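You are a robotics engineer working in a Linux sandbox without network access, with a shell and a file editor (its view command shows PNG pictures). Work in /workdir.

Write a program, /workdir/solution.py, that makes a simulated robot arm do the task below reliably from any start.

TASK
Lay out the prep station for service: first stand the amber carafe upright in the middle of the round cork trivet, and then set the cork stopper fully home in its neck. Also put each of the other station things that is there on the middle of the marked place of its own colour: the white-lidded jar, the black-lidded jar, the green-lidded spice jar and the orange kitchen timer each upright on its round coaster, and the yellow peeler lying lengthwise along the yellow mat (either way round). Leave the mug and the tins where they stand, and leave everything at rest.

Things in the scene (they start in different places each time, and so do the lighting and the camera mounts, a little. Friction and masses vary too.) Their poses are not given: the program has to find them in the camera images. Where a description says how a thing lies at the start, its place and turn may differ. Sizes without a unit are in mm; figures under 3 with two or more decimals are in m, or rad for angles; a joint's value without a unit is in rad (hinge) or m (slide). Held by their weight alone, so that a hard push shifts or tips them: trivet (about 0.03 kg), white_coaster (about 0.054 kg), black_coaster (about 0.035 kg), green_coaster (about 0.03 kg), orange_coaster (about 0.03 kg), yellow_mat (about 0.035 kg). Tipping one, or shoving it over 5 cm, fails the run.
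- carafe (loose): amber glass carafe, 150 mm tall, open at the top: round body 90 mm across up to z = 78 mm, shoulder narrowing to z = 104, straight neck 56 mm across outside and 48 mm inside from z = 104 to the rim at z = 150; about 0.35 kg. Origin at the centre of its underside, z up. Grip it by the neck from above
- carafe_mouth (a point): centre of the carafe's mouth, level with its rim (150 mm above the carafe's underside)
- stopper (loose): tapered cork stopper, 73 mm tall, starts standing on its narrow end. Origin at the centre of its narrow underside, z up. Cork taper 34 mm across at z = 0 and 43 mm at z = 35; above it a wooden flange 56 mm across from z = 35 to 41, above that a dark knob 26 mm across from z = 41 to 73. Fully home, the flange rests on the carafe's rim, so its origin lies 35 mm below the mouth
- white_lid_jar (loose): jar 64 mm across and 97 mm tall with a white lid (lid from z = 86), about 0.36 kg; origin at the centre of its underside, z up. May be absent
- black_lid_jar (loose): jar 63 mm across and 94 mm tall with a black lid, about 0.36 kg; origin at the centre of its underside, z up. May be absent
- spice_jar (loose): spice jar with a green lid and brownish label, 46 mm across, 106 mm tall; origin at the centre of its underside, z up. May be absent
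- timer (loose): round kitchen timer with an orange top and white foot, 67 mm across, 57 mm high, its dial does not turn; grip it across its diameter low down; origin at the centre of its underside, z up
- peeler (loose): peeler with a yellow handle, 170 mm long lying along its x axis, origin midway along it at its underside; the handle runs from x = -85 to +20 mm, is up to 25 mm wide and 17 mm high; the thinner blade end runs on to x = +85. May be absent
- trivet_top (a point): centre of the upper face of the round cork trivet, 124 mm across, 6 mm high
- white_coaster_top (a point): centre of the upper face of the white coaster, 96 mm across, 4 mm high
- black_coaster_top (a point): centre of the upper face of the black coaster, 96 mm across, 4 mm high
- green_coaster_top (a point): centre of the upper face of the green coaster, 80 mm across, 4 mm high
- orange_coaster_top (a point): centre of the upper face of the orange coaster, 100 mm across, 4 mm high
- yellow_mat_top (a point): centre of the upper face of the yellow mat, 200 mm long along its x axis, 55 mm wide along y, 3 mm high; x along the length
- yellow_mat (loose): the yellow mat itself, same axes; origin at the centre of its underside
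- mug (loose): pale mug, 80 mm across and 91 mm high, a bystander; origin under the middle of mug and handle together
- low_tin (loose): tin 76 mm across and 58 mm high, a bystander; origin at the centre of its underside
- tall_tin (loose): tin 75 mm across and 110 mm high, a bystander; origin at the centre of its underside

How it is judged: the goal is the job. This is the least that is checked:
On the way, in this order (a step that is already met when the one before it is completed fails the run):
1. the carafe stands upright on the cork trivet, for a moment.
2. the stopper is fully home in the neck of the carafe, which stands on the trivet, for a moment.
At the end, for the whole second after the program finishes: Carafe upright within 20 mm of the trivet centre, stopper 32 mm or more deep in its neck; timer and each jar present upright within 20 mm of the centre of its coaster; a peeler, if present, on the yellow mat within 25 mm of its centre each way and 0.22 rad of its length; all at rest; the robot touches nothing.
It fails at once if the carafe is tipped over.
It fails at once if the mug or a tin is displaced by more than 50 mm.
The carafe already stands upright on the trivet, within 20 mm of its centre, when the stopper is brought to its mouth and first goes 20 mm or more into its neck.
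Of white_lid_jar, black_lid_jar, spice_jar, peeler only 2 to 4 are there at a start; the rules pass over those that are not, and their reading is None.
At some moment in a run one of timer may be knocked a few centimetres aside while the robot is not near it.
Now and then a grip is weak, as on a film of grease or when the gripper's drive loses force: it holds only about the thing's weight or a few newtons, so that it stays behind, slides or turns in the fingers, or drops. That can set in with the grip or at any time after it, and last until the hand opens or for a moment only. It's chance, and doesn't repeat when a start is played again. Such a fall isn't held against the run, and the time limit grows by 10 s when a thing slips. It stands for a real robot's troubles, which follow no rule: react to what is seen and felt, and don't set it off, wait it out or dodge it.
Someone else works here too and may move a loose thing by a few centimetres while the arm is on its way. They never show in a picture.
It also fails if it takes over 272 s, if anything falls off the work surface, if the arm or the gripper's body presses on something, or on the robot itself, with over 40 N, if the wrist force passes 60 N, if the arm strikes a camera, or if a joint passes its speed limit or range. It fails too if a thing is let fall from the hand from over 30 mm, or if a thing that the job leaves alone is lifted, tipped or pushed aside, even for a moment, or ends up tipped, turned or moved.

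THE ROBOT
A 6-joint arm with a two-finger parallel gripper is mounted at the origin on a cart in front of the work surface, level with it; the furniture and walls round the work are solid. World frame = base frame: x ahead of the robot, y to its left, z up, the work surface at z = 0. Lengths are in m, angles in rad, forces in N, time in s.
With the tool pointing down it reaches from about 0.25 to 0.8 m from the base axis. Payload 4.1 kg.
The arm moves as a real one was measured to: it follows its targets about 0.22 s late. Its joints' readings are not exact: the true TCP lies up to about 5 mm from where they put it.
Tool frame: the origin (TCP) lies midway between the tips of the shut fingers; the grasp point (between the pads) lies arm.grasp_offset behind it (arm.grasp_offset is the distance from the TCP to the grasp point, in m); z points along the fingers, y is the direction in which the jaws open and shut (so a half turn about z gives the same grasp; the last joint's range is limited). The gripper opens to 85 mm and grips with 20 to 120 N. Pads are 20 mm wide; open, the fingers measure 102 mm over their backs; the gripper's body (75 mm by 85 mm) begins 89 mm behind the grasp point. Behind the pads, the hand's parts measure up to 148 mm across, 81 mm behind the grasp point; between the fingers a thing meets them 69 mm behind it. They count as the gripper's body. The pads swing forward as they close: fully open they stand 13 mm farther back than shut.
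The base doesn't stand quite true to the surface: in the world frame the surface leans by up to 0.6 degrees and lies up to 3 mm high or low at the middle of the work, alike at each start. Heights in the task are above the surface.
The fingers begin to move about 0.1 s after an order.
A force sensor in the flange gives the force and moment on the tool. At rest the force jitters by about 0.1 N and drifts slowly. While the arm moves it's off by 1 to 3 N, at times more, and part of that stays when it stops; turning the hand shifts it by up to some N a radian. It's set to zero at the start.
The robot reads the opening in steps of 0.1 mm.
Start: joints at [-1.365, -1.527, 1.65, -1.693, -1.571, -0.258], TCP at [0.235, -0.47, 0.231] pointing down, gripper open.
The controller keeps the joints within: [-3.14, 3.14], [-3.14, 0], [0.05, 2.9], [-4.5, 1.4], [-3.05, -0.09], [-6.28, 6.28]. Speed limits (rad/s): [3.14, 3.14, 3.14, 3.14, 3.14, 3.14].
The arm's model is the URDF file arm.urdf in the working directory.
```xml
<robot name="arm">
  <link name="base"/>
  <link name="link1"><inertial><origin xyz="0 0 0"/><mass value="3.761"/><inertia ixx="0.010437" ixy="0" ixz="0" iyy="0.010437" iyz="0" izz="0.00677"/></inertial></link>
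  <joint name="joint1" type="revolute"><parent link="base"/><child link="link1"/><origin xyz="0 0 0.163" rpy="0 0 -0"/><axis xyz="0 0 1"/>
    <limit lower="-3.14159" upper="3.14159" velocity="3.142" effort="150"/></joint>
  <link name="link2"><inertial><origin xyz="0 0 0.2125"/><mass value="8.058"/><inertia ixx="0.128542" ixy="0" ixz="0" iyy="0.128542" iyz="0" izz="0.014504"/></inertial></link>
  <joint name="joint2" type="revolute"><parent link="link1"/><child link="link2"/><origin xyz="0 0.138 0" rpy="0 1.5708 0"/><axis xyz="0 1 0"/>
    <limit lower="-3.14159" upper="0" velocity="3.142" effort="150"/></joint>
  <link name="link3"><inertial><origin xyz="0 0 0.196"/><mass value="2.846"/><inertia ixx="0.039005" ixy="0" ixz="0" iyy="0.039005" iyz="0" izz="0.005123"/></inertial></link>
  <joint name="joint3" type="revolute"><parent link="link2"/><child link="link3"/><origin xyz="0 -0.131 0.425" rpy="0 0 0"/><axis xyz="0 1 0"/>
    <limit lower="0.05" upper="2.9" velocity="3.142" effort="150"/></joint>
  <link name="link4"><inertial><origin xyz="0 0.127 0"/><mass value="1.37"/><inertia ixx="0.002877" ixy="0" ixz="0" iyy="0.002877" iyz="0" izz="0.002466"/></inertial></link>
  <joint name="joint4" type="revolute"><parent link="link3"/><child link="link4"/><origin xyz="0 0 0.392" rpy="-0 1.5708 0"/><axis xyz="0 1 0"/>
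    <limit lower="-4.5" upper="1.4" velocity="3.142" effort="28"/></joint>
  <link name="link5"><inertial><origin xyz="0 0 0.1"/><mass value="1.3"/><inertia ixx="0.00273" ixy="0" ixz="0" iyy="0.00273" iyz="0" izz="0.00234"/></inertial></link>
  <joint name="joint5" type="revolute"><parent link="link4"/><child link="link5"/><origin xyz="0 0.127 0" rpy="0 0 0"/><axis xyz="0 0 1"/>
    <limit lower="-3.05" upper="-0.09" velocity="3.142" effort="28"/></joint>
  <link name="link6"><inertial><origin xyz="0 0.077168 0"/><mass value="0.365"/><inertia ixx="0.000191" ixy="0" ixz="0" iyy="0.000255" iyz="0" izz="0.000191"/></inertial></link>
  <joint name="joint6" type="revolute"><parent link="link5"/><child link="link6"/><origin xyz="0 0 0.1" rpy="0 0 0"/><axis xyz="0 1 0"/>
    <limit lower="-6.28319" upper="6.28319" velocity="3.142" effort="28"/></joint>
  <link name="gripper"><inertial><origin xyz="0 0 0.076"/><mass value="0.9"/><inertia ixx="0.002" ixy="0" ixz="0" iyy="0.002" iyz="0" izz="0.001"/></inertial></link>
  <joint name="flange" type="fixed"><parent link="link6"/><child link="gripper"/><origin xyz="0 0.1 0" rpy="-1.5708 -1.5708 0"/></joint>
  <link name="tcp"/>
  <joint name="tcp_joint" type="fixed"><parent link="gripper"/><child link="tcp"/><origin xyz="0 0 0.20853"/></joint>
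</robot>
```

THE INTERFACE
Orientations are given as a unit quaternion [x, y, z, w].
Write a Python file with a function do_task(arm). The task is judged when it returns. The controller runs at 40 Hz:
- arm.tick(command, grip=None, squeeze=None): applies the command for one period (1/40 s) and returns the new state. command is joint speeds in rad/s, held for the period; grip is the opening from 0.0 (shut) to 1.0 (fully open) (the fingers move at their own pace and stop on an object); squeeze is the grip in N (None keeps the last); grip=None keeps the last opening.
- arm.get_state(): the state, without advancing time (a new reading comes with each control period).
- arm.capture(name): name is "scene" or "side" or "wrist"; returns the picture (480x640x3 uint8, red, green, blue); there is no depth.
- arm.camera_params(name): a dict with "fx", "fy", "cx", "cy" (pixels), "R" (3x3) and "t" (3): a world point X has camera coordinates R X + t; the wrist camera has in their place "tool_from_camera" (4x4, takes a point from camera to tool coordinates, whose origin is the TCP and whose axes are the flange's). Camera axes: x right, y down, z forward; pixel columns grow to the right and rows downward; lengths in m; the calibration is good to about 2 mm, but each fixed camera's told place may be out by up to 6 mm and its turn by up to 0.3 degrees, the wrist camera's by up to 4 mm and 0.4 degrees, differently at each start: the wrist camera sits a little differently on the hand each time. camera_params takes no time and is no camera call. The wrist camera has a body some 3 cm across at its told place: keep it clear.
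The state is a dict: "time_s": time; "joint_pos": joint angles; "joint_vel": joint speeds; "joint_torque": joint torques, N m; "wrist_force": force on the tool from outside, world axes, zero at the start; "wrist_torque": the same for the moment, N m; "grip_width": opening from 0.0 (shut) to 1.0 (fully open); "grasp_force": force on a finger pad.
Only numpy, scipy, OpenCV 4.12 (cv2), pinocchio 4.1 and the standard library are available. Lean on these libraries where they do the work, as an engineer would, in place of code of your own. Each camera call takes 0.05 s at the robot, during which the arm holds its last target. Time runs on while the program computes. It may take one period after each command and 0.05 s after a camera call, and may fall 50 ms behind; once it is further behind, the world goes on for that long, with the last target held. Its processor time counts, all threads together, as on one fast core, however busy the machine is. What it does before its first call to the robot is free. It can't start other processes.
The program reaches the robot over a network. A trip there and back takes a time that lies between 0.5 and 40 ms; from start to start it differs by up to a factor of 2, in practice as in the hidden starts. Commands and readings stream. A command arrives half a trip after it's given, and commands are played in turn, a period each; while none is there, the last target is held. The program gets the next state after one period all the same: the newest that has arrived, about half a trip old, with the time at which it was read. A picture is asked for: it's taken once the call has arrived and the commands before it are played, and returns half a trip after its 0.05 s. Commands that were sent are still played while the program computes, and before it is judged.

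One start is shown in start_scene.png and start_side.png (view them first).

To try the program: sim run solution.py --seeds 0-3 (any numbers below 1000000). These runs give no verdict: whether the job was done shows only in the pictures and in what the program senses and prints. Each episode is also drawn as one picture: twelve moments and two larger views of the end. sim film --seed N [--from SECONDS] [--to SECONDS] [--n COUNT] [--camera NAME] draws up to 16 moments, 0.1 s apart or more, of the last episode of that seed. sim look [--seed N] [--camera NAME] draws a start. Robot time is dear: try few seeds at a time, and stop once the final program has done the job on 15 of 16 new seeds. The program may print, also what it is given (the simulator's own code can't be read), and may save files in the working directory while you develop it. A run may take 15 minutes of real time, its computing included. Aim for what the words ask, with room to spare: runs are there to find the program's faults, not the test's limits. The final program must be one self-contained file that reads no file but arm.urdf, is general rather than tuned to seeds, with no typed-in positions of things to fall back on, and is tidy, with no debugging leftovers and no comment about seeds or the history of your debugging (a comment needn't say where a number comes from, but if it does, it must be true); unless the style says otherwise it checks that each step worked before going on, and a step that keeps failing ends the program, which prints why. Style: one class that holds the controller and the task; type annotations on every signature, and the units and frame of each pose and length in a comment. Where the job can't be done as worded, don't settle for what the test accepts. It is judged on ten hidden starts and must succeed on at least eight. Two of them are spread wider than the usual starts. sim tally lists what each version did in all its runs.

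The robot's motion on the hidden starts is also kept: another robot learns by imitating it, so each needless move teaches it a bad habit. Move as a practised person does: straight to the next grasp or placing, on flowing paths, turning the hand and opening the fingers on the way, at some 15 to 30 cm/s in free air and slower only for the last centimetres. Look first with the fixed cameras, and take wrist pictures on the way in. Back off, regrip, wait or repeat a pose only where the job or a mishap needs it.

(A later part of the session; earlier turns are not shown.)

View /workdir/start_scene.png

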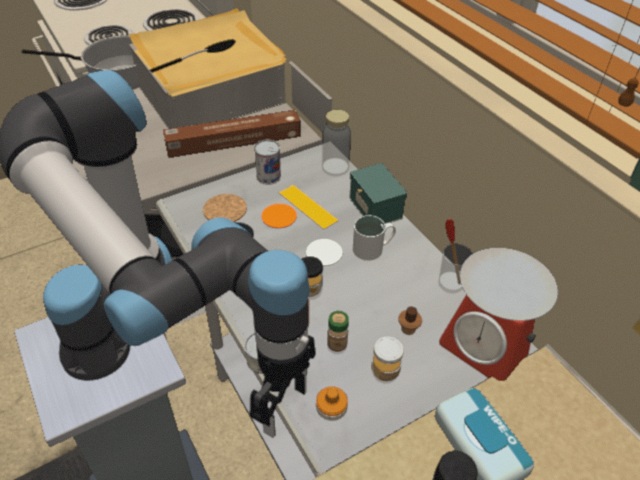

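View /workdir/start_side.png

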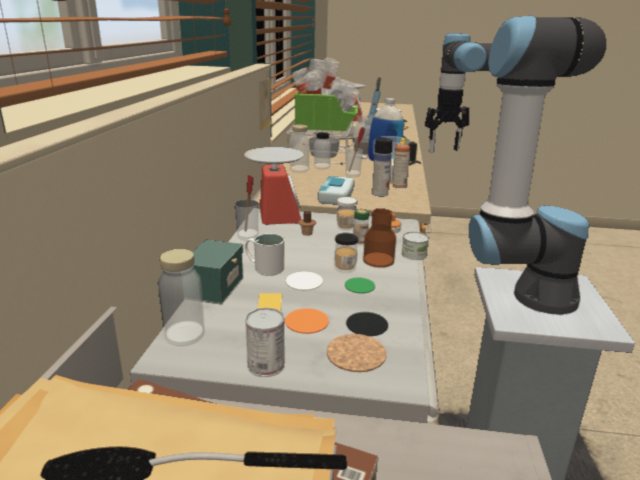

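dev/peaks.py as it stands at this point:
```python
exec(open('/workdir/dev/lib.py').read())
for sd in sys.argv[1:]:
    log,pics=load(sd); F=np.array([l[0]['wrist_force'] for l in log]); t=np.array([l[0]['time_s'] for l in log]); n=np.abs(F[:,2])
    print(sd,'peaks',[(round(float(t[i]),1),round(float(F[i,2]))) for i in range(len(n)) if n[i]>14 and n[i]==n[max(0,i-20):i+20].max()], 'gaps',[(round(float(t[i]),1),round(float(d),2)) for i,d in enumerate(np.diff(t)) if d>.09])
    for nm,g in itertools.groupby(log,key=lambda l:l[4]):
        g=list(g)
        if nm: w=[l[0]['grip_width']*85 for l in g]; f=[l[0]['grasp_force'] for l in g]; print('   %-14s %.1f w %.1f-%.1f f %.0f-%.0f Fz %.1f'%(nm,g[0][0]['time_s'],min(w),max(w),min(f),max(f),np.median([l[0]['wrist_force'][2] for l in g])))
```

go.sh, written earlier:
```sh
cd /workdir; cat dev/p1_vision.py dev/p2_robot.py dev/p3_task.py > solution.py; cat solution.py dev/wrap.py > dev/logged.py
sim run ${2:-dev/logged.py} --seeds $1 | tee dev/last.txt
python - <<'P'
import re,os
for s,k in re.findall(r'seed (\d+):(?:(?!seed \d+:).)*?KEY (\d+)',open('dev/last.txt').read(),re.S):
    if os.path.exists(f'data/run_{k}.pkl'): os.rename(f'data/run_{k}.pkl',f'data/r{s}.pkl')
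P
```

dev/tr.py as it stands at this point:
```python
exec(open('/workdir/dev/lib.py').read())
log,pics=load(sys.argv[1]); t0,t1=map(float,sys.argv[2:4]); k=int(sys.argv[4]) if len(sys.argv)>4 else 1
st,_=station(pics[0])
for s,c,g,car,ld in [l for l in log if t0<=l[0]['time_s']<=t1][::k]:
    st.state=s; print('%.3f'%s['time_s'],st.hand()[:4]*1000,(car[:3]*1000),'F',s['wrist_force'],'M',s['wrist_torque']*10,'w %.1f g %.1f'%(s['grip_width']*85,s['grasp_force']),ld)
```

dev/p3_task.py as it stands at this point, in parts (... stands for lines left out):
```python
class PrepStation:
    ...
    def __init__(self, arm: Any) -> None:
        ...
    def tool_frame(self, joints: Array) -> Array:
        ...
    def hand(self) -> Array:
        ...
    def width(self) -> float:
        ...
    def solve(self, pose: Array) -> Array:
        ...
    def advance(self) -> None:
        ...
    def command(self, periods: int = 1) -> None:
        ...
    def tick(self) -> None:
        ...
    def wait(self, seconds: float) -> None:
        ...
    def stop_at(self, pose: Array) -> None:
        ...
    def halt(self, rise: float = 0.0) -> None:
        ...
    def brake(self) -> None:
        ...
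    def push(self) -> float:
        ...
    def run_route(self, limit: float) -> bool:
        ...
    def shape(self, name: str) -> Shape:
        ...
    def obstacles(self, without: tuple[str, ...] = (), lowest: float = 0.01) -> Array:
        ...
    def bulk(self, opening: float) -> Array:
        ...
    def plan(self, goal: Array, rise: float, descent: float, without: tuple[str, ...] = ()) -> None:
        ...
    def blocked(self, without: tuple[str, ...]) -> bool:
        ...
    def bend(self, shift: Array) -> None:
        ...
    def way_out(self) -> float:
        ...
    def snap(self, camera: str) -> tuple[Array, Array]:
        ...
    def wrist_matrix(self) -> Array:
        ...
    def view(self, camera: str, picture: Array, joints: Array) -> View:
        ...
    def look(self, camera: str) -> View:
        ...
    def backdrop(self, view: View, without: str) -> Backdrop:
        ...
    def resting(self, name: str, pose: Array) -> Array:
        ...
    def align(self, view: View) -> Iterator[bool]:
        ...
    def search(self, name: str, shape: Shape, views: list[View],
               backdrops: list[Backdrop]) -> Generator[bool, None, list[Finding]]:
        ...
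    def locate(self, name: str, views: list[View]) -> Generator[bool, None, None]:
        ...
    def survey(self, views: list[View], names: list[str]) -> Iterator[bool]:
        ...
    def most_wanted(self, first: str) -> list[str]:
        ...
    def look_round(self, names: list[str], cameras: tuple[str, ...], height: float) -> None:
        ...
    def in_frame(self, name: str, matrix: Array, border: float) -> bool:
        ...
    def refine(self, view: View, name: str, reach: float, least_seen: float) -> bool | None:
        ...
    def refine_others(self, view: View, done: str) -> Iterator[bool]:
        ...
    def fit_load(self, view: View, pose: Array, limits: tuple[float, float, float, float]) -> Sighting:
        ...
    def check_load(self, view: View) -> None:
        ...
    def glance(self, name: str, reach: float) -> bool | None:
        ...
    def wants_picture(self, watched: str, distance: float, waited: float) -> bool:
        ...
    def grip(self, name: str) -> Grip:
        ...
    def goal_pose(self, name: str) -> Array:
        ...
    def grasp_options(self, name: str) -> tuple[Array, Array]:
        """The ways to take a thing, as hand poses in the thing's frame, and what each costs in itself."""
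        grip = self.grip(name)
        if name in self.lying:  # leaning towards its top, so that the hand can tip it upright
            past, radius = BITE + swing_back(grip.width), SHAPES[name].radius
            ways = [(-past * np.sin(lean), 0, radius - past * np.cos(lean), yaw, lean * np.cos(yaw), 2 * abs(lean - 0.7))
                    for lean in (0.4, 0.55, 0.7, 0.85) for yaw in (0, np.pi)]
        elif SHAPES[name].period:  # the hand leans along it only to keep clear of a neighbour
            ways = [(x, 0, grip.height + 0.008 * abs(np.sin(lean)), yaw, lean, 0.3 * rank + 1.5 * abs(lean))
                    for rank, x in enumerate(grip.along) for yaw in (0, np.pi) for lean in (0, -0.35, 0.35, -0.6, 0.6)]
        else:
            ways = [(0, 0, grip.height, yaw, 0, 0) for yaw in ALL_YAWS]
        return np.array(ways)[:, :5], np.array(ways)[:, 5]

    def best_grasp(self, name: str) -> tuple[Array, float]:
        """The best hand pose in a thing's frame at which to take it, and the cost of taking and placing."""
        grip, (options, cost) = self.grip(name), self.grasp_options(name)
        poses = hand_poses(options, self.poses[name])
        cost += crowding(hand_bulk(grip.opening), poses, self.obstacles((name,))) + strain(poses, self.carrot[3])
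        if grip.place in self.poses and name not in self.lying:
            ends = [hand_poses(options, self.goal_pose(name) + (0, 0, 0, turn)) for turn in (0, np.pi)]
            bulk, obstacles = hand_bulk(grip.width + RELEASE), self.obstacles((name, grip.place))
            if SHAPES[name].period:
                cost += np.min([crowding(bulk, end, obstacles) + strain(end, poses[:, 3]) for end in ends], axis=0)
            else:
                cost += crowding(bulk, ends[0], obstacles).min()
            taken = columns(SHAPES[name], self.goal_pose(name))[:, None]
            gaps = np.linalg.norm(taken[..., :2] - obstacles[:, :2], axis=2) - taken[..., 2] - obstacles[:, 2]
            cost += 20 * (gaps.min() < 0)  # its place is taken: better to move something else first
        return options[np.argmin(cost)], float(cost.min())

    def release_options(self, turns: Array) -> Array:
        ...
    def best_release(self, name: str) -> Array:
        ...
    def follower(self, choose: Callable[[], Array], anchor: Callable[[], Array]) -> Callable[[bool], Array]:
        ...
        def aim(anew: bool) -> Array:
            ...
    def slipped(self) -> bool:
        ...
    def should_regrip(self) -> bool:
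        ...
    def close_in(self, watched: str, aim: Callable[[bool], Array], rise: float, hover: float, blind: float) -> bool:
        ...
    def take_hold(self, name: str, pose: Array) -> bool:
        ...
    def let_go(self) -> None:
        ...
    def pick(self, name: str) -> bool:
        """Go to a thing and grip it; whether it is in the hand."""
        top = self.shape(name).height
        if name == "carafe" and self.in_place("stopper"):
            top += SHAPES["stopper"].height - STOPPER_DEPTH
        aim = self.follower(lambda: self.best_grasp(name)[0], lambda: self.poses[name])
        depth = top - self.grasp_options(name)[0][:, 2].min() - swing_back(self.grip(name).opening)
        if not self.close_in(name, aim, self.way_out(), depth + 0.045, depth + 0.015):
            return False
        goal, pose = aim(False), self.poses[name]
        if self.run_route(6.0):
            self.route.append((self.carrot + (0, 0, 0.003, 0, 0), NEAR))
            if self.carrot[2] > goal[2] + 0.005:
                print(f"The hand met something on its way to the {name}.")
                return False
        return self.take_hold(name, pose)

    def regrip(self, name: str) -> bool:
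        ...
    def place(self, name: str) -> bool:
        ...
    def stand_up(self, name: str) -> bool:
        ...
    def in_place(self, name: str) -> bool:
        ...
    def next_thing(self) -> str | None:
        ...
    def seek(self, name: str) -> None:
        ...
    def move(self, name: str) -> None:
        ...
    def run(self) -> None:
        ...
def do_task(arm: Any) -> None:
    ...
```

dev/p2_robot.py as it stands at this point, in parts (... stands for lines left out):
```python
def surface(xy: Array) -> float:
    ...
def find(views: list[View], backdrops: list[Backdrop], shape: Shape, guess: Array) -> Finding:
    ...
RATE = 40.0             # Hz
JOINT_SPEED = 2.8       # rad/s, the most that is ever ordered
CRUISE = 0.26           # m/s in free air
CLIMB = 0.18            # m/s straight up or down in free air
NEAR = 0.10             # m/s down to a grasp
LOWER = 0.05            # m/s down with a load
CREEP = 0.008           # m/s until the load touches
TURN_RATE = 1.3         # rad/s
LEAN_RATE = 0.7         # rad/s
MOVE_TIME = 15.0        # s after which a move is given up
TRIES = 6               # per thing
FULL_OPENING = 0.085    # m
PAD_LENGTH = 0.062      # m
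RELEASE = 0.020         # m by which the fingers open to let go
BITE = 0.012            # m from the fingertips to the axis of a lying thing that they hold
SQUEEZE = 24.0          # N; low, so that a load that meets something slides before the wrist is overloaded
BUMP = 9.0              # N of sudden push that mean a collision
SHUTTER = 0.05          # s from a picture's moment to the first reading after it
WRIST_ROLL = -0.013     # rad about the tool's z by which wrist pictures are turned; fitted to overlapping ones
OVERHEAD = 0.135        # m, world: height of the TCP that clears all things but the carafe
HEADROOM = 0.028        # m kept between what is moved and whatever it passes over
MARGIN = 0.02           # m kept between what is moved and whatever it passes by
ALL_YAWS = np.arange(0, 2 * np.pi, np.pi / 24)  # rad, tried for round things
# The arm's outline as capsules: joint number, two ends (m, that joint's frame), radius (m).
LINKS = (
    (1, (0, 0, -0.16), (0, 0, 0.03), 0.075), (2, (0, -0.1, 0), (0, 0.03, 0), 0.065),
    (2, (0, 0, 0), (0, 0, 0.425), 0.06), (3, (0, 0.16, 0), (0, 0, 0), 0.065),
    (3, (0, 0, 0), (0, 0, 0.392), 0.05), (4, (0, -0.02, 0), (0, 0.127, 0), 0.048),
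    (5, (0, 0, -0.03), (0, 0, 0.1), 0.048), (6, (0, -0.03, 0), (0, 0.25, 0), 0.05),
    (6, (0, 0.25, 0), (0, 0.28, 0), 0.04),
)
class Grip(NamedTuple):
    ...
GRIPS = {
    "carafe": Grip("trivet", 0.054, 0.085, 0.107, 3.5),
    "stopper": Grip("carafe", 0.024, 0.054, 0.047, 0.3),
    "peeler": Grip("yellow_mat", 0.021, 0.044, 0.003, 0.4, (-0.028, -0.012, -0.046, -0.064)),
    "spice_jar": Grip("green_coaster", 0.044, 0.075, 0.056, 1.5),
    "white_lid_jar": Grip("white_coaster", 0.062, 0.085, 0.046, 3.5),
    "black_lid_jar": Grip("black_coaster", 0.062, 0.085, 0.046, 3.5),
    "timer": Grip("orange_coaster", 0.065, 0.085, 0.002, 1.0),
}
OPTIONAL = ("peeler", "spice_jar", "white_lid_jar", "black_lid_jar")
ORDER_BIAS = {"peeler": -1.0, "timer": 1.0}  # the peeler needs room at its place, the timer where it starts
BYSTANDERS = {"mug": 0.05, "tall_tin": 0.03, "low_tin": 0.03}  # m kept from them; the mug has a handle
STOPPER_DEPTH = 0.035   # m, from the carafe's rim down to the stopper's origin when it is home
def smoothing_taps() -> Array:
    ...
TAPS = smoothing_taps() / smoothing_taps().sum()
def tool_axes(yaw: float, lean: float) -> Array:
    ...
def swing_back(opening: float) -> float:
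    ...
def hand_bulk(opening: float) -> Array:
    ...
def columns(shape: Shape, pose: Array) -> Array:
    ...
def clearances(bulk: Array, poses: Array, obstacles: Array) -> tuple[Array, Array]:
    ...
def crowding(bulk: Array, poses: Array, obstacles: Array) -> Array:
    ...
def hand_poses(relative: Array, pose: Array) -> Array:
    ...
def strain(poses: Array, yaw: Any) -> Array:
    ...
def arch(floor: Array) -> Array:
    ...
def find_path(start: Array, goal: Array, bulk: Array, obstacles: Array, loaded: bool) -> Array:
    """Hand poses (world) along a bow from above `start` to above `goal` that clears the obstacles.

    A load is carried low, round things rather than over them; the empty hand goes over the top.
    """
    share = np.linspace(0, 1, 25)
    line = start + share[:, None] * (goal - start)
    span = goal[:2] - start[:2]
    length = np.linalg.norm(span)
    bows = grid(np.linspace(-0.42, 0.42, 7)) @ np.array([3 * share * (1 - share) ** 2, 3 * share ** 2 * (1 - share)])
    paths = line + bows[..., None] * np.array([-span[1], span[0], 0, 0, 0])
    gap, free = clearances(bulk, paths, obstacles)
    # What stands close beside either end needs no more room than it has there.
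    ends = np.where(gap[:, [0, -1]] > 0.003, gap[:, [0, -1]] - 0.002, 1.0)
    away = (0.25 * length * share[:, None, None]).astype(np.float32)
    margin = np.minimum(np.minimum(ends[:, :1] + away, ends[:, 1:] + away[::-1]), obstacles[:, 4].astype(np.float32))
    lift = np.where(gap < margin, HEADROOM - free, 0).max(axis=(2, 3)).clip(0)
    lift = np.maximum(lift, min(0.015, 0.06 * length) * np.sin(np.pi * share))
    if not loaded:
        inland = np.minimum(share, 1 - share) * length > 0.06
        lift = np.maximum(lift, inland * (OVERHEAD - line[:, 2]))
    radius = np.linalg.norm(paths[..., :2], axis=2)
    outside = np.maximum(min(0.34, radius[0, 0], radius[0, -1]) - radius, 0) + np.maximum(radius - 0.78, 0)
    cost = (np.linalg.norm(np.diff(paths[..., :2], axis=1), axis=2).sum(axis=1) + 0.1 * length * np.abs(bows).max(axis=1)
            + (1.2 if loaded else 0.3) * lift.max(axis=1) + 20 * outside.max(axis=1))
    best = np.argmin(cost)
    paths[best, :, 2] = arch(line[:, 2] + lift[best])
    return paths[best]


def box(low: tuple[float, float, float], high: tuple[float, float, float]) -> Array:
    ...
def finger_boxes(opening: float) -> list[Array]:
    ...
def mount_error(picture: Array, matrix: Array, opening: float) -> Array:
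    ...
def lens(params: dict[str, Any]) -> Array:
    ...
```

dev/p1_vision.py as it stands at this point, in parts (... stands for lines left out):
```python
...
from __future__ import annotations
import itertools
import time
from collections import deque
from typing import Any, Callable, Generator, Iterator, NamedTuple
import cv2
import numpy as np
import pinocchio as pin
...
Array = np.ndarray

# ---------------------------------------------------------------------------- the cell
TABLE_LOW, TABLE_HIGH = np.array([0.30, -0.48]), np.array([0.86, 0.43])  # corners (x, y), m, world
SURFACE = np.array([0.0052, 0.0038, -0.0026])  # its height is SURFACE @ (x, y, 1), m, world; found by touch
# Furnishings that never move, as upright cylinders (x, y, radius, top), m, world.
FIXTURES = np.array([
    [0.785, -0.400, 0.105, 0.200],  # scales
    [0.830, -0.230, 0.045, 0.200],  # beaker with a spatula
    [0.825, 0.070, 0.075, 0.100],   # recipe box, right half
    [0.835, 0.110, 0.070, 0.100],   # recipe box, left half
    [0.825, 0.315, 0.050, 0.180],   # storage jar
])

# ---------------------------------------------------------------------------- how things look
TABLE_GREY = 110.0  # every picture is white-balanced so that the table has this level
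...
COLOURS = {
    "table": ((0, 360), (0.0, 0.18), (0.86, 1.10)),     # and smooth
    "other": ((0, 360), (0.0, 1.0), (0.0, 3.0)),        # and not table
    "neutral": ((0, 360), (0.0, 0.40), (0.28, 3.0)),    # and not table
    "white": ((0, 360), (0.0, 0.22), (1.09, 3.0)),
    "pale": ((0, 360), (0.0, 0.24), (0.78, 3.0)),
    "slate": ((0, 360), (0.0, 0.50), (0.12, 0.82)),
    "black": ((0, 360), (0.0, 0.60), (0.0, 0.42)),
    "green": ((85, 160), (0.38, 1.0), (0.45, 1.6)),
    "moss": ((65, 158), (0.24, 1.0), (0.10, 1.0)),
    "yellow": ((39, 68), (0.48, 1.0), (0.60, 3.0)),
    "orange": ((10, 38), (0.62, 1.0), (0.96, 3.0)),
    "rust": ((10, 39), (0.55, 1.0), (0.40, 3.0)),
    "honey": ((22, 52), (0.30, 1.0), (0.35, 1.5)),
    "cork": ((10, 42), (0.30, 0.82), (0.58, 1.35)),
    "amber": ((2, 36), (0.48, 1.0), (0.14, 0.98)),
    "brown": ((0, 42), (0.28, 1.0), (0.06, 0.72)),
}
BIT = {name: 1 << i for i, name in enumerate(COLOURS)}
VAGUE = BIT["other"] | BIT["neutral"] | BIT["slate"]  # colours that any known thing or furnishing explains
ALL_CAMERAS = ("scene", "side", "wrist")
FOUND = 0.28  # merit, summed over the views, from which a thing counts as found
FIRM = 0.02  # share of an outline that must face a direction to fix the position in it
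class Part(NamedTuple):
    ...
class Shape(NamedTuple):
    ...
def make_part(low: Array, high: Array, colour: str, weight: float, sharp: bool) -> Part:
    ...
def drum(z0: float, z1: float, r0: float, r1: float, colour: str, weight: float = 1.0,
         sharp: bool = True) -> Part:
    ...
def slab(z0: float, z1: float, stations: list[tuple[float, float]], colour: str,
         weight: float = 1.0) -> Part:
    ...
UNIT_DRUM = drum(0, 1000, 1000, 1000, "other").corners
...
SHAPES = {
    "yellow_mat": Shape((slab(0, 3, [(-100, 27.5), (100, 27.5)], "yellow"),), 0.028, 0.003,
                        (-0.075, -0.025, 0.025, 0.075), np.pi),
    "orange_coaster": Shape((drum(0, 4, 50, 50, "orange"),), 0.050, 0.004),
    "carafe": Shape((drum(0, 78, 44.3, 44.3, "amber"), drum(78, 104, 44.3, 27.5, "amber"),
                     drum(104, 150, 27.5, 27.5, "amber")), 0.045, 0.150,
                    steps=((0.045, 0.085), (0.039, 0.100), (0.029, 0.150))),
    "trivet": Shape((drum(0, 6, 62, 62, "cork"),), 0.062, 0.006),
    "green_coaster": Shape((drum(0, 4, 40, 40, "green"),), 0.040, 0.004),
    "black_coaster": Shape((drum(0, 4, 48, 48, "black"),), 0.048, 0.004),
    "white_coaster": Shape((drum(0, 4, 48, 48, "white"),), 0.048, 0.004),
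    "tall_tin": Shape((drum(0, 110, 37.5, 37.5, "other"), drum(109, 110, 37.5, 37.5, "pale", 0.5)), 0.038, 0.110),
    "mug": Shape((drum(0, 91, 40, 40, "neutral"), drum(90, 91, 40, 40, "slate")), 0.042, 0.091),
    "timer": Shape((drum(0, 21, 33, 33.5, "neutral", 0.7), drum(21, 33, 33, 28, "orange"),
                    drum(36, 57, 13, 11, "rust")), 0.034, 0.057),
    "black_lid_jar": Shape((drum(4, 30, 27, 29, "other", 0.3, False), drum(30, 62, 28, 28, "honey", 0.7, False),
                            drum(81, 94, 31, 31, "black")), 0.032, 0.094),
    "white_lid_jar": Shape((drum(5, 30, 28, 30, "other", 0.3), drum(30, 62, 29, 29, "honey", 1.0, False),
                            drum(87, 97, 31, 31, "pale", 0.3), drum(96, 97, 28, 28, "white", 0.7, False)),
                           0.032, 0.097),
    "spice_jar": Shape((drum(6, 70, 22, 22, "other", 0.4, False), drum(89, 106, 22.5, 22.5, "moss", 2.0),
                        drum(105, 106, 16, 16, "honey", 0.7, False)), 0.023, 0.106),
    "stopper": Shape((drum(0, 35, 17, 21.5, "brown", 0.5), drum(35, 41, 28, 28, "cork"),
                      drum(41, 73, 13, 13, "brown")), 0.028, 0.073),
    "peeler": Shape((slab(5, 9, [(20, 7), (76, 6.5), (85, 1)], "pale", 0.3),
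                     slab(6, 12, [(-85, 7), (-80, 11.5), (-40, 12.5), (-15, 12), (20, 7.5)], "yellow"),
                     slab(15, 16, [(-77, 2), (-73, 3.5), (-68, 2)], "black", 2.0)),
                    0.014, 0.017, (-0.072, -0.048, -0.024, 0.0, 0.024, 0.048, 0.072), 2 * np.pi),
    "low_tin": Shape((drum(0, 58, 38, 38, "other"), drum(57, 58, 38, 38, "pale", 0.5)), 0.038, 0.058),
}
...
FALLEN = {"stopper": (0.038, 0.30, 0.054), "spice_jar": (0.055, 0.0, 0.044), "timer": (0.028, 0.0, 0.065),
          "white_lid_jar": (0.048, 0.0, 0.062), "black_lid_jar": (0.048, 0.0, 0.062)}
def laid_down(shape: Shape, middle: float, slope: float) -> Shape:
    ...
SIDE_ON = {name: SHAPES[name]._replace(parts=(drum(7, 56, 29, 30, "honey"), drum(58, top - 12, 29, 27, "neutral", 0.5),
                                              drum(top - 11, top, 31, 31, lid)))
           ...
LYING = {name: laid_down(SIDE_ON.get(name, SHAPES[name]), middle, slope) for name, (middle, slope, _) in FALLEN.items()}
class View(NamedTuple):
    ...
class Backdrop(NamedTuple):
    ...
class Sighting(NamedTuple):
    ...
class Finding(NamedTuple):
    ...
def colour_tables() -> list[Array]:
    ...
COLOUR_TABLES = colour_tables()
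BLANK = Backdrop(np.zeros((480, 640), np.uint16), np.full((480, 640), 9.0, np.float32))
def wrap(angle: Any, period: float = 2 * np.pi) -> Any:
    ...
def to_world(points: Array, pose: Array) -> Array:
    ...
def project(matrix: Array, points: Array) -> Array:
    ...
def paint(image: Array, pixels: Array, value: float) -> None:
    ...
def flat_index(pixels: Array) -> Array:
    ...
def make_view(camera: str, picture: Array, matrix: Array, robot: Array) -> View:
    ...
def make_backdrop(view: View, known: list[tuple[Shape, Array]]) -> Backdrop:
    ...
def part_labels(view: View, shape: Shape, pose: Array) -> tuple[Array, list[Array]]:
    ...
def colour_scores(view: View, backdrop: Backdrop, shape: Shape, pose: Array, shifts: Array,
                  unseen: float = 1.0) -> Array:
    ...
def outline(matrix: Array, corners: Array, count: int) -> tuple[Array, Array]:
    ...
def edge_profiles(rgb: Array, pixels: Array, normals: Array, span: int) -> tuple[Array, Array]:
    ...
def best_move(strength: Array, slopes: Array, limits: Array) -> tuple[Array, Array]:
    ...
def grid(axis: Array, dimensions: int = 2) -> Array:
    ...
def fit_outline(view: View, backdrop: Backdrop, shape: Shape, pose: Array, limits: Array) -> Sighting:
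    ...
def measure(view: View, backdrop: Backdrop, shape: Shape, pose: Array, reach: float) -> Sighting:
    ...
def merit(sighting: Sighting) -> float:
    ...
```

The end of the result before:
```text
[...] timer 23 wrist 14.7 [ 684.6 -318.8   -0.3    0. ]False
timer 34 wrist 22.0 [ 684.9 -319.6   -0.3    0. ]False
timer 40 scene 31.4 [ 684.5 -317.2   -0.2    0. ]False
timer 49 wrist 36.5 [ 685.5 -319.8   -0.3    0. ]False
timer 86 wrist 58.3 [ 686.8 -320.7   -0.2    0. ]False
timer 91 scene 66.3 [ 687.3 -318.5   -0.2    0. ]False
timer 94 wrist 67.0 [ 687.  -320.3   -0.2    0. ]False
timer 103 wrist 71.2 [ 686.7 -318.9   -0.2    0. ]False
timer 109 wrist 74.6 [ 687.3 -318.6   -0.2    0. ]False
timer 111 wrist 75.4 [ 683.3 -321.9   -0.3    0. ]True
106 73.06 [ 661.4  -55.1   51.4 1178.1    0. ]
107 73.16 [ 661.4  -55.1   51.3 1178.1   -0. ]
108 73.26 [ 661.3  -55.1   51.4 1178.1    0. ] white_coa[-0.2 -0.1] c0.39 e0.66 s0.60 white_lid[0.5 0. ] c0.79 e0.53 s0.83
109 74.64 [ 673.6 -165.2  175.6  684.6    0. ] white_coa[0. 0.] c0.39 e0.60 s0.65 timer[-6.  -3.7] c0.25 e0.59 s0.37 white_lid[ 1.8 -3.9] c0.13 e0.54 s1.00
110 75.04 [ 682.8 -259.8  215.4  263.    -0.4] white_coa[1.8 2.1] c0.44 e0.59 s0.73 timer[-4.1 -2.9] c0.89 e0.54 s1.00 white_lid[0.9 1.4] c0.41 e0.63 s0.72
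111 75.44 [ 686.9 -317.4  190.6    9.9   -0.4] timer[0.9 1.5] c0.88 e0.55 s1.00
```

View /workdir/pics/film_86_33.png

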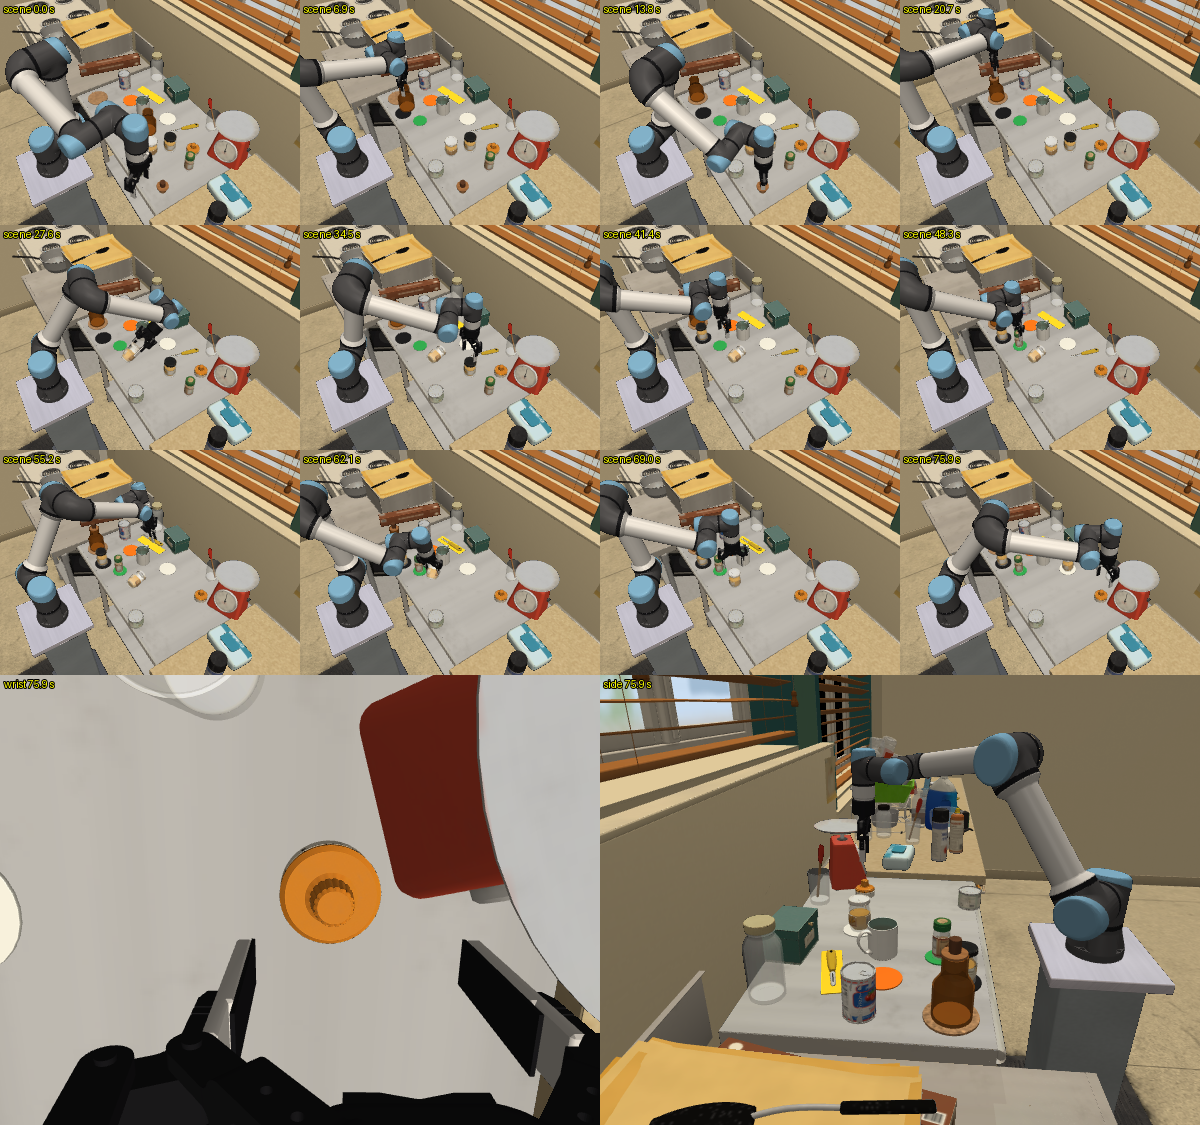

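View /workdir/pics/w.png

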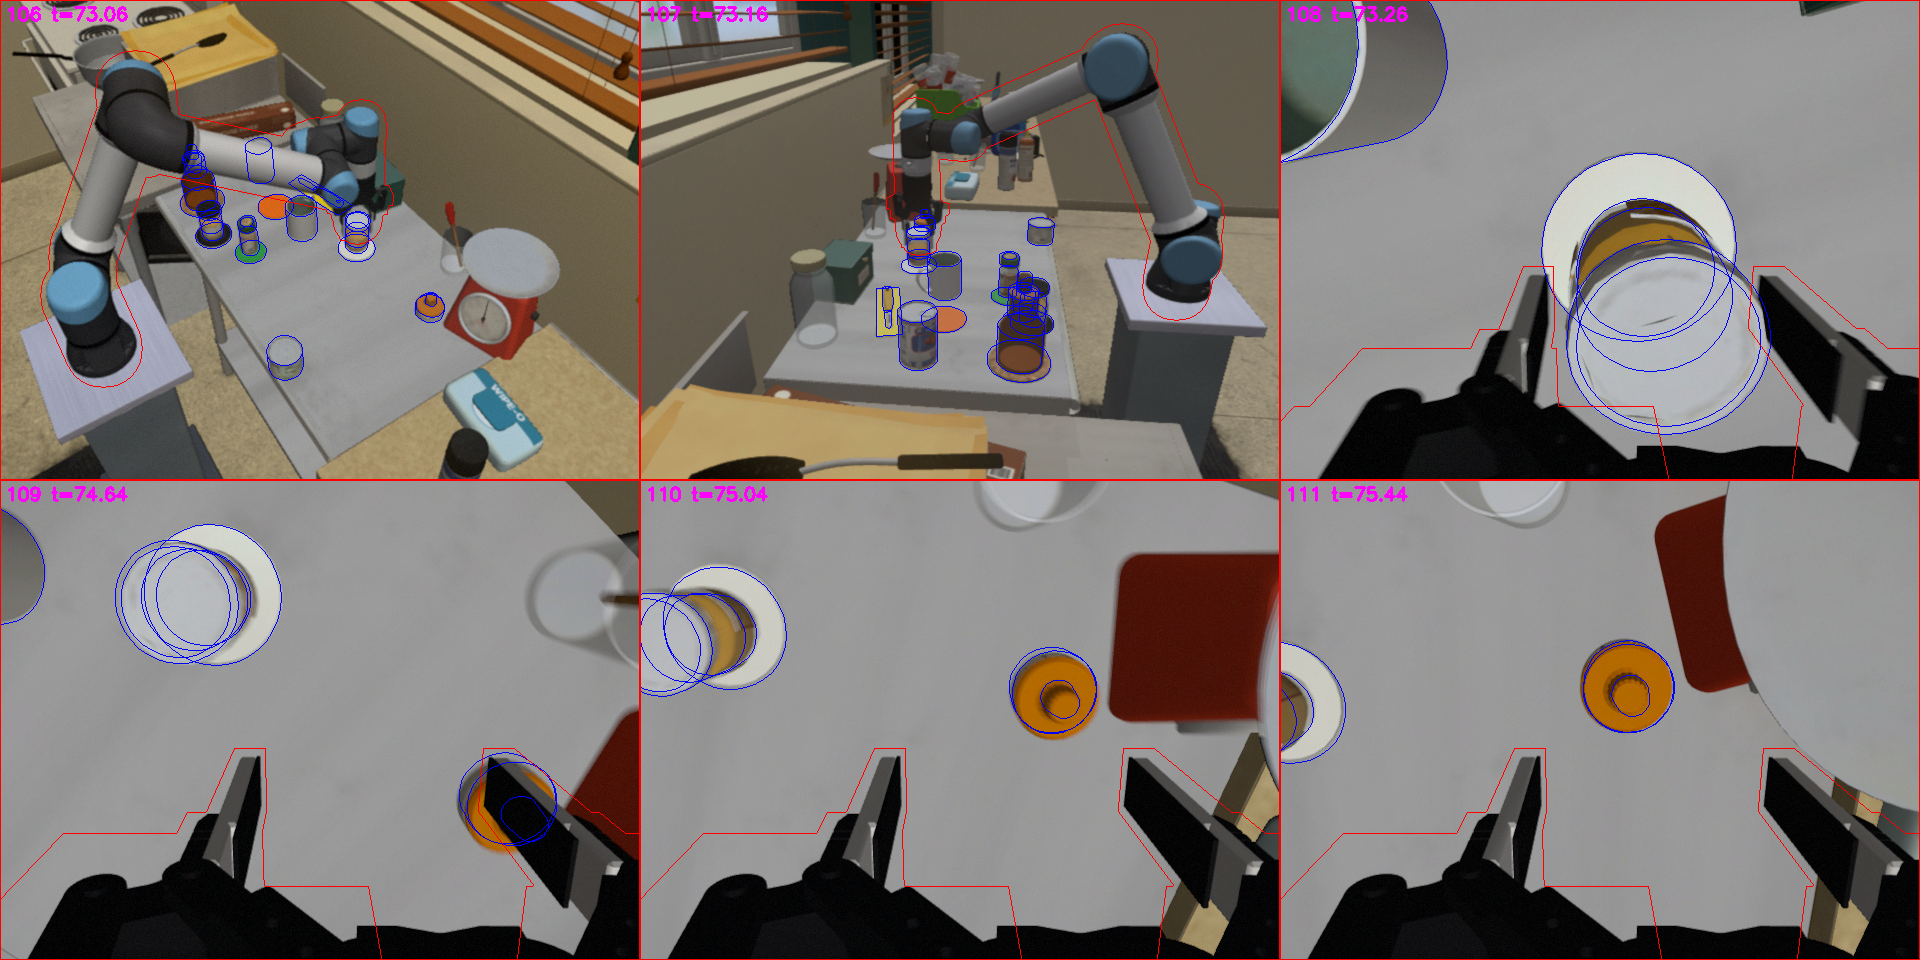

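```bash
cd /workdir && cp data/r33.pkl data/rS33.pkl; cat > dev/fx.py <<'P'
exec(open('/workdir/dev/lib.py').read())
log,pics=load('S33'); ims=[]
l2,p2=load(28)
sel=[pics[i] for i in (106,107,110,111)]+[p for p in p2 if p['cam']=='wrist' and 39.5<p['a']['time_s']<46][-2:]
for p in sel:
    st,v=station(p); im=draw(v,{})
    for x,y,r,t in FIXTURES:
        for z in (0,t):
            cv2.polylines(im,[np.rint(project(v.matrix,UNIT_DRUM[:36]*(r,r,0)+(x,y,z))).astype('i4')],True,(0,255,0) if z else (0,0,255),1)
    ims.append(im)
sheet(ims)
P
python dev/fx.py
python - <<'P'
p='/workdir/dev/p3_task.py'; s=open(p).read()
a=s.index("        grip = self.grip(name)\n        if name in self.lying:  # leaning"); b=s.index("        return np.array(ways)")
s=s[:a]+'''        grip = self.grip(name)
        past = BITE + swing_back(grip.width)  # m from the TCP back to where the pads meet a round thing's axis
        if name in self.lying:  # the hand leans towards its top, so that it can tip the thing upright
            ways = [(-past * np.sin(lean), 0, SHAPES[name].radius - past * np.cos(lean), yaw, lean * np.cos(yaw),
                     2 * abs(lean - 0.7)) for lean in (0.4, 0.55, 0.7, 0.85) for yaw in (0, np.pi)]
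        elif SHAPES[name].period:  # from here on, the hand leans only to keep clear of a neighbour
            ways = [(x, 0, grip.height + 0.008 * abs(np.sin(lean)), yaw, lean, 0.3 * rank + 1.5 * abs(lean))
                    for rank, x in enumerate(grip.along) for yaw in (0, np.pi) for lean in (0, *LEANS)]
        else:
            ways = [(0, 0, grip.height, yaw, 0, 0) for yaw in ALL_YAWS]
            ways += [(-past * np.sin(lean) * np.cos(yaw), -past * np.sin(lean) * np.sin(yaw),
                      grip.height + 0.008 * abs(np.sin(lean)), yaw, lean, 0.5 + 1.5 * abs(lean))
                     for yaw in ALL_YAWS[::2] for lean in LEANS]
'''+s[b:]
s=s.replace('''            else:
                cost += crowding(bulk, ends[0], obstacles).min()
''','''            else:  # it can be set down at any yaw, but only at the lean at which it was taken
                end_cost = crowding(bulk, ends[0], obstacles) + strain(ends[0], ends[0][:, 3])
                cost += np.where(options[:, 4:] == options[:, 4], end_cost, np.inf).min(axis=1)
''')
s=s.replace('''        if not self.close_in(name, aim, self.way_out(), depth + 0.045, depth + 0.015):
''','''        if crowding(hand_bulk(self.grip(name).opening), aim(True)[None], self.obstacles((name,)))[0] > JAMMED:
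            print(f"There is no room for the hand round the {name}.")
            return False
        if not self.close_in(name, aim, self.way_out(), depth + 0.045, depth + 0.015):
''')
open(p,'w').write(s)
p='/workdir/dev/p2_robot.py'; s=open(p).read()
s=s.replace('''# The arm's outline as''','''LEANS = (-0.6, -0.35, 0.35, 0.6)                # rad, tried where the upright hand has no room
JAMMED = 8.0            # crowding from which a grasp is not tried
# The arm's outline as''')
s=s.replace("axis of a lying thing that they hold","axis of a thing that they hold at a slant")
s=s.replace('''    cost = (np.linalg.norm(np.diff(paths[..., :2], axis=1), axis=2).sum(axis=1) + 0.1 * length * np.abs(bows).max(axis=1)
            + (1.2 if loaded else 0.3) * lift.max(axis=1) + 20 * outside.max(axis=1))
''','''    cost = np.linalg.norm(np.diff(paths[..., :2], axis=1), axis=2).sum(axis=1) + 0.1 * length * np.abs(bows).max(axis=1)
    cost += (1.2 if loaded else 0.3) * lift.max(axis=1) + 20 * outside.max(axis=1)
''')
open(p,'w').write(s)
P
cat > dev/ch.py <<'P'
exec(open('/workdir/dev/lib.py').read())
for sd in sys.argv[1:]:
    log,pics=load(sd); o=[]
    for p in pics:
        if p['cam']=='wrist' and len(p['poses'])>8 and p['a']['time_s']>(60 if sd=='S33' else 5) and not p['load']:
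            st,v=station(p)
            for n in GRIPS:
                if n in st.poses and not st.in_place(n):
                    t=time.process_time(); g,c=st.best_grasp(n); t=time.process_time()-t
                    cr=crowding(hand_bulk(st.grip(n).opening),hand_poses(g,st.poses[n])[None],st.obstacles((n,)))[0]
                    o.append('%s lean%.2f c%.1f/%.1f %dms'%(n[:6],g[4],c,cr,t*1000))
            break
    print(sd,*o,sep=' | ')
P
python dev/ch.py S33 24 25 26 27 28 29 30 31 32
```

View /workdir/pics/w.png

```text
S33 | white_ lean0.00 c0.2/0.0 3ms | timer lean0.35 c2.5/0.1 2ms
24 | stoppe lean0.00 c0.2/0.0 3ms | peeler lean0.00 c0.6/0.0 1ms | spice_ lean0.00 c0.0/0.0 2ms | white_ lean0.00 c0.0/0.0 2ms | black_ lean0.00 c0.2/0.0 2ms | timer lean0.00 c0.0/0.0 2ms
25 | stoppe lean0.00 c0.1/0.1 3ms | peeler lean0.00 c0.8/0.0 1ms | spice_ lean0.00 c0.0/0.0 2ms | white_ lean0.00 c0.0/0.0 2ms | black_ lean0.00 c0.0/0.0 2ms | timer lean0.00 c0.1/0.0 2ms
26 | stoppe lean0.00 c0.0/0.0 2ms | peeler lean-0.35 c3.5/0.5 1ms | white_ lean0.00 c0.2/0.0 2ms | black_ lean0.00 c0.0/0.0 2ms | timer lean0.00 c0.2/0.0 2ms
27 | stoppe lean0.00 c0.0/0.0 3ms | peeler lean0.00 c1.7/0.0 1ms | white_ lean0.00 c0.1/0.0 2ms | black_ lean0.00 c0.0/0.0 2ms | timer lean0.00 c0.0/0.0 2ms
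28 | stoppe lean0.00 c0.0/0.0 3ms | peeler lean-0.35 c3.0/0.6 1ms | black_ lean0.00 c0.1/0.0 2ms | timer lean0.00 c0.0/0.0 2ms
29 | stoppe lean0.00 c0.4/0.3 3ms | peeler lean0.00 c1.6/0.1 1ms | spice_ lean0.00 c0.0/0.0 2ms | white_ lean0.00 c0.0/0.0 2ms | black_ lean0.00 c0.1/0.0 2ms | timer lean0.00 c0.0/0.0 2ms
30 | stoppe lean0.00 c0.1/0.0 2ms | spice_ lean0.00 c0.1/0.0 2ms | white_ lean0.00 c0.1/0.0 2ms | black_ lean0.00 c0.0/0.0 1ms | timer lean0.00 c0.0/0.0 1ms
31 | stoppe lean0.00 c0.0/0.0 2ms | spice_ lean0.00 c0.0/0.0 2ms | white_ lean0.00 c0.4/0.0 2ms | black_ lean0.00 c0.0/0.0 1ms | timer lean0.00 c0.0/0.0 1ms
32 | stoppe lean0.00 c0.0/0.0 2ms | spice_ lean0.00 c0.0/0.0 1ms | timer lean0.00 c0.0/0.0 2ms
```

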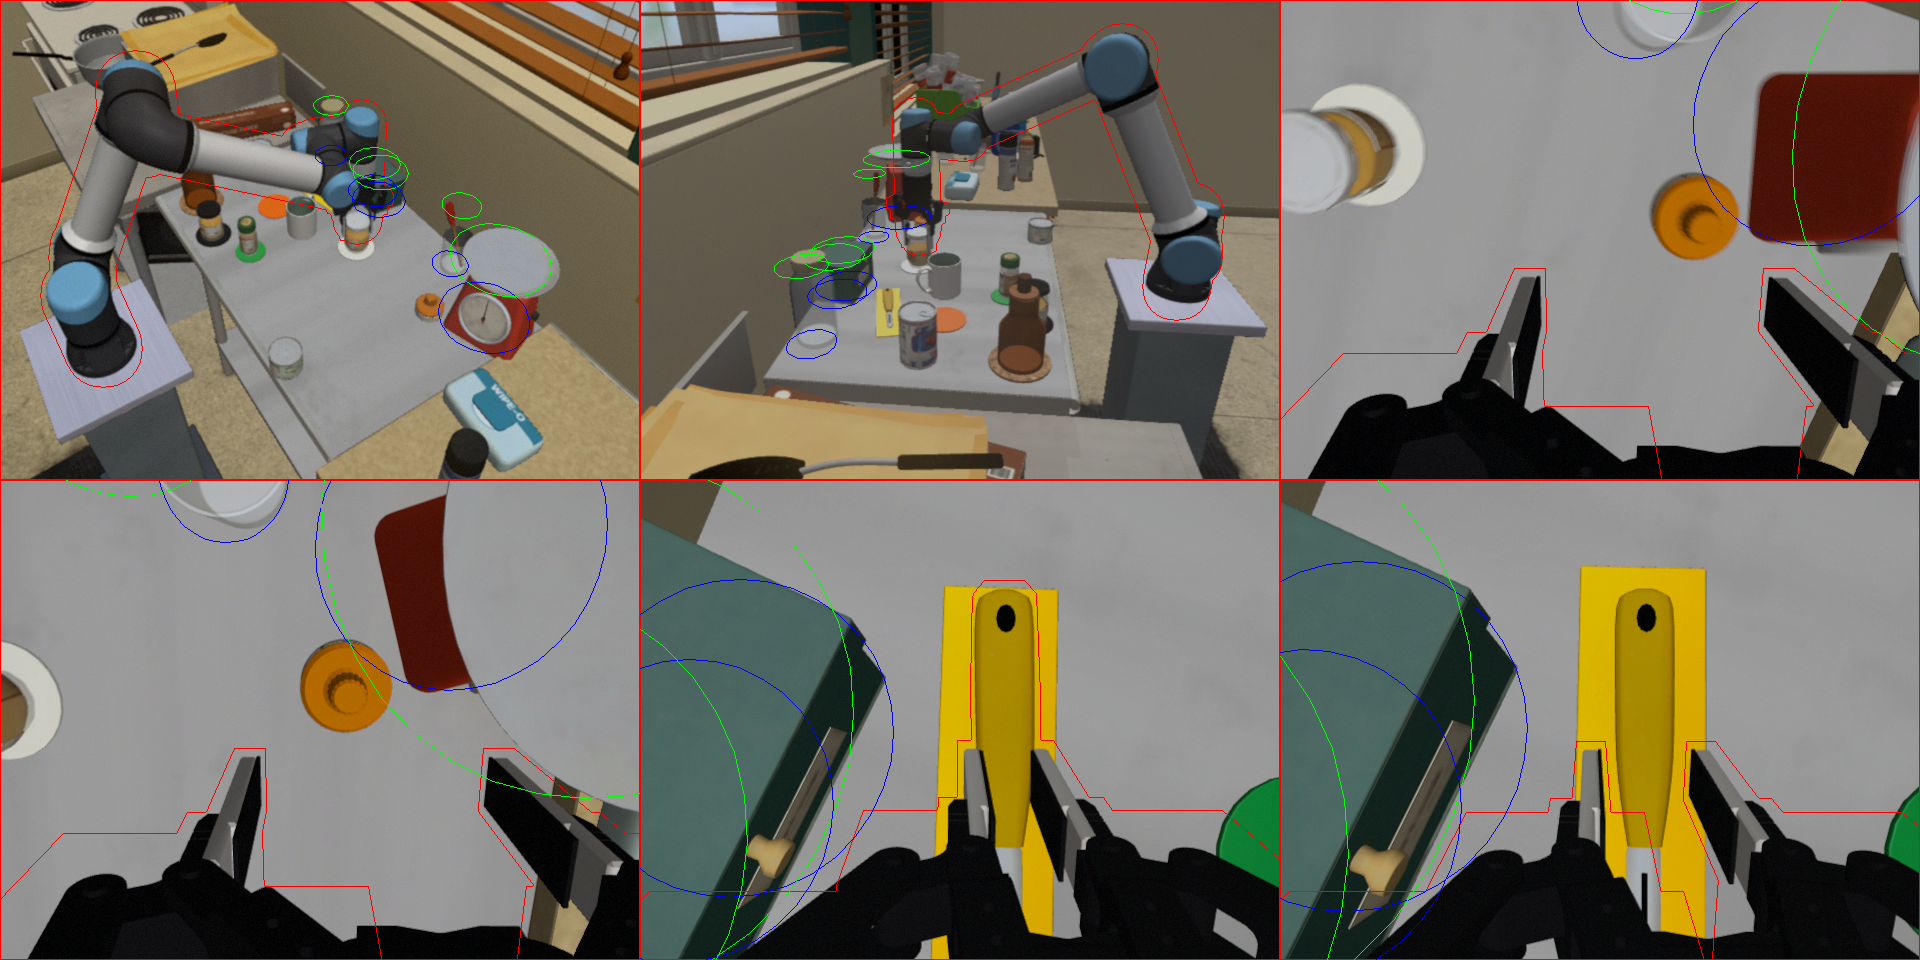

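```bash
cd /workdir && cat > dev/fd.py <<'P'
exec(open('/workdir/dev/lib.py').read())
from scipy.optimize import least_squares
log,pics=load('S33')
D=[(station(pics[111])[1],[(447,0),(443,60),(450,140),(473,210),(520,270),(580,305),(639,328)]),(station(pics[106])[1],[(462,255),(559,268),(505,229),(515,295)]),(station(pics[107])[1],[(229,152)])]
def back(v,px,z):
    r=np.c_[px,np.ones(len(px))]@np.linalg.inv(v.matrix[:,:3]).T; return (v.eye+r*((z-v.eye[2])/r[:,2:]))[:,:2]
r=least_squares(lambda p:np.concatenate([np.linalg.norm(back(v,np.array(px),p[3])-p[:2],axis=1)-p[2] for v,px in D[:2]]),[.785,-.42,.1,.21]); print(r.x*1000,r.fun*1000)
print(back(D[0][0],np.array([(376,52),(413,207),(447,14)]),0.0)*1000)
P
python dev/fd.py
```

```text
[ 779.9 -427.5   96.3  219.5] [ 0.  -0.4  0.3  1.6  1.5 -0.4  0.3 -0.   3.  -3.  -3. ]
[[ 794.2 -338.7]
 [ 681.5 -373.7]
 [ 820.5 -387.3]]
```

```bash
cd /workdir && python - <<'P'
p='/workdir/dev/p1_vision.py'; s=open(p).read()
s=s.replace('''    [0.785, -0.400, 0.105, 0.200],  # scales
''','''    [0.765, -0.425, 0.100, 0.150],  # scales, body
    [0.780, -0.427, 0.102, 0.225],  # scales, dish
''')
open(p,'w').write(s)
P
cat > dev/lean.py <<'P'

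_go=PrepStation.grasp_options
def _g2(self,name):
    o,c=_go(self,name); return o,c+3*(o[:,4]==0)
PrepStation.grasp_options=_g2
P
cat dev/p1_vision.py dev/p2_robot.py dev/p3_task.py dev/wrap.py dev/lean.py > dev/laid.py; bash dev/go.sh 33; bash dev/go.sh 34 dev/laid.py; python dev/peaks.py 33 34
```

```text
seed 33: ran (66.41 s, 1.05 s of it while the program computed)
  peaks (forces smoothed over 0.04 s; joint_speed as a share of its limit): {'wrist_N': 14.13, 'joint_speed': 0.44}; upsets: ['carafe was moved 18 mm at 3.4 s', 'timer knocked at 11.0 s']
  printed:
    KEY 48896225
    1.3 carafe
    9.0 stopper
    19.8 white_lid_jar
    27.4 black_lid_jar
    34.4 spice_jar
    43.2 peeler
    50.9 timer
    65.0 Everything is in its place.
    65.0 END {'carafe': [-1.0, 0.0], 'stopper': [-1.0, 0.0], 'peeler': [1.0, -0.0], 'spice_jar': [1.0, 0.0], 'white_lid_jar': [0.0, -1.0], 'black_lid_jar': [-0.0, 0.0], 'timer': [-0.0, 2.0]}
seed 33 drawn, picture: /workdir/pics/film_87_33.png
1 run
seed 34: stopped at 24.57 s: the force at the wrist passed 60 N (24.57 s, 0.97 s of it while the program computed)
  peaks (forces smoothed over 0.04 s; joint_speed as a share of its limit): {'wrist_N': 66.04, 'joint_speed': 0.23}
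  printed:
    KEY 50108976
    1.2 carafe
    8.2 stopper
    16.0 white_lid_jar
    22.3 stopper
    24.5 Looking again for the stopper.
seed 34 drawn, picture: /workdir/pics/film_88_34.png
1 run
33 peaks [] gaps [(0.3, 1.07)]
   carafe         5.2 w 53.8-53.8 f 28-28 Fz -2.9
   stopper        14.0 w 23.9-23.9 f 25-26 Fz -0.6
   white_lid_jar  24.2 w 62.0-62.1 f 25-28 Fz -3.9
   black_lid_jar  30.4 w 61.8-61.8 f 26-27 Fz -2.5
   spice_jar      39.1 w 43.9-43.9 f 25-26 Fz -1.0
   peeler         47.0 w 19.8-20.0 f 26-26 Fz -1.2
   timer          55.1 w 65.4-65.4 f 28-28 Fz -1.9
34 peaks [(24.5, 29)] gaps [(0.3, 0.99)]
   carafe         4.3 w 54.8-54.8 f 27-27 Fz -4.2
   stopper        11.7 w 23.7-24.3 f 17-26 Fz -0.3
   white_lid_jar  19.1 w 61.6-61.8 f 25-27 Fz -3.4
```

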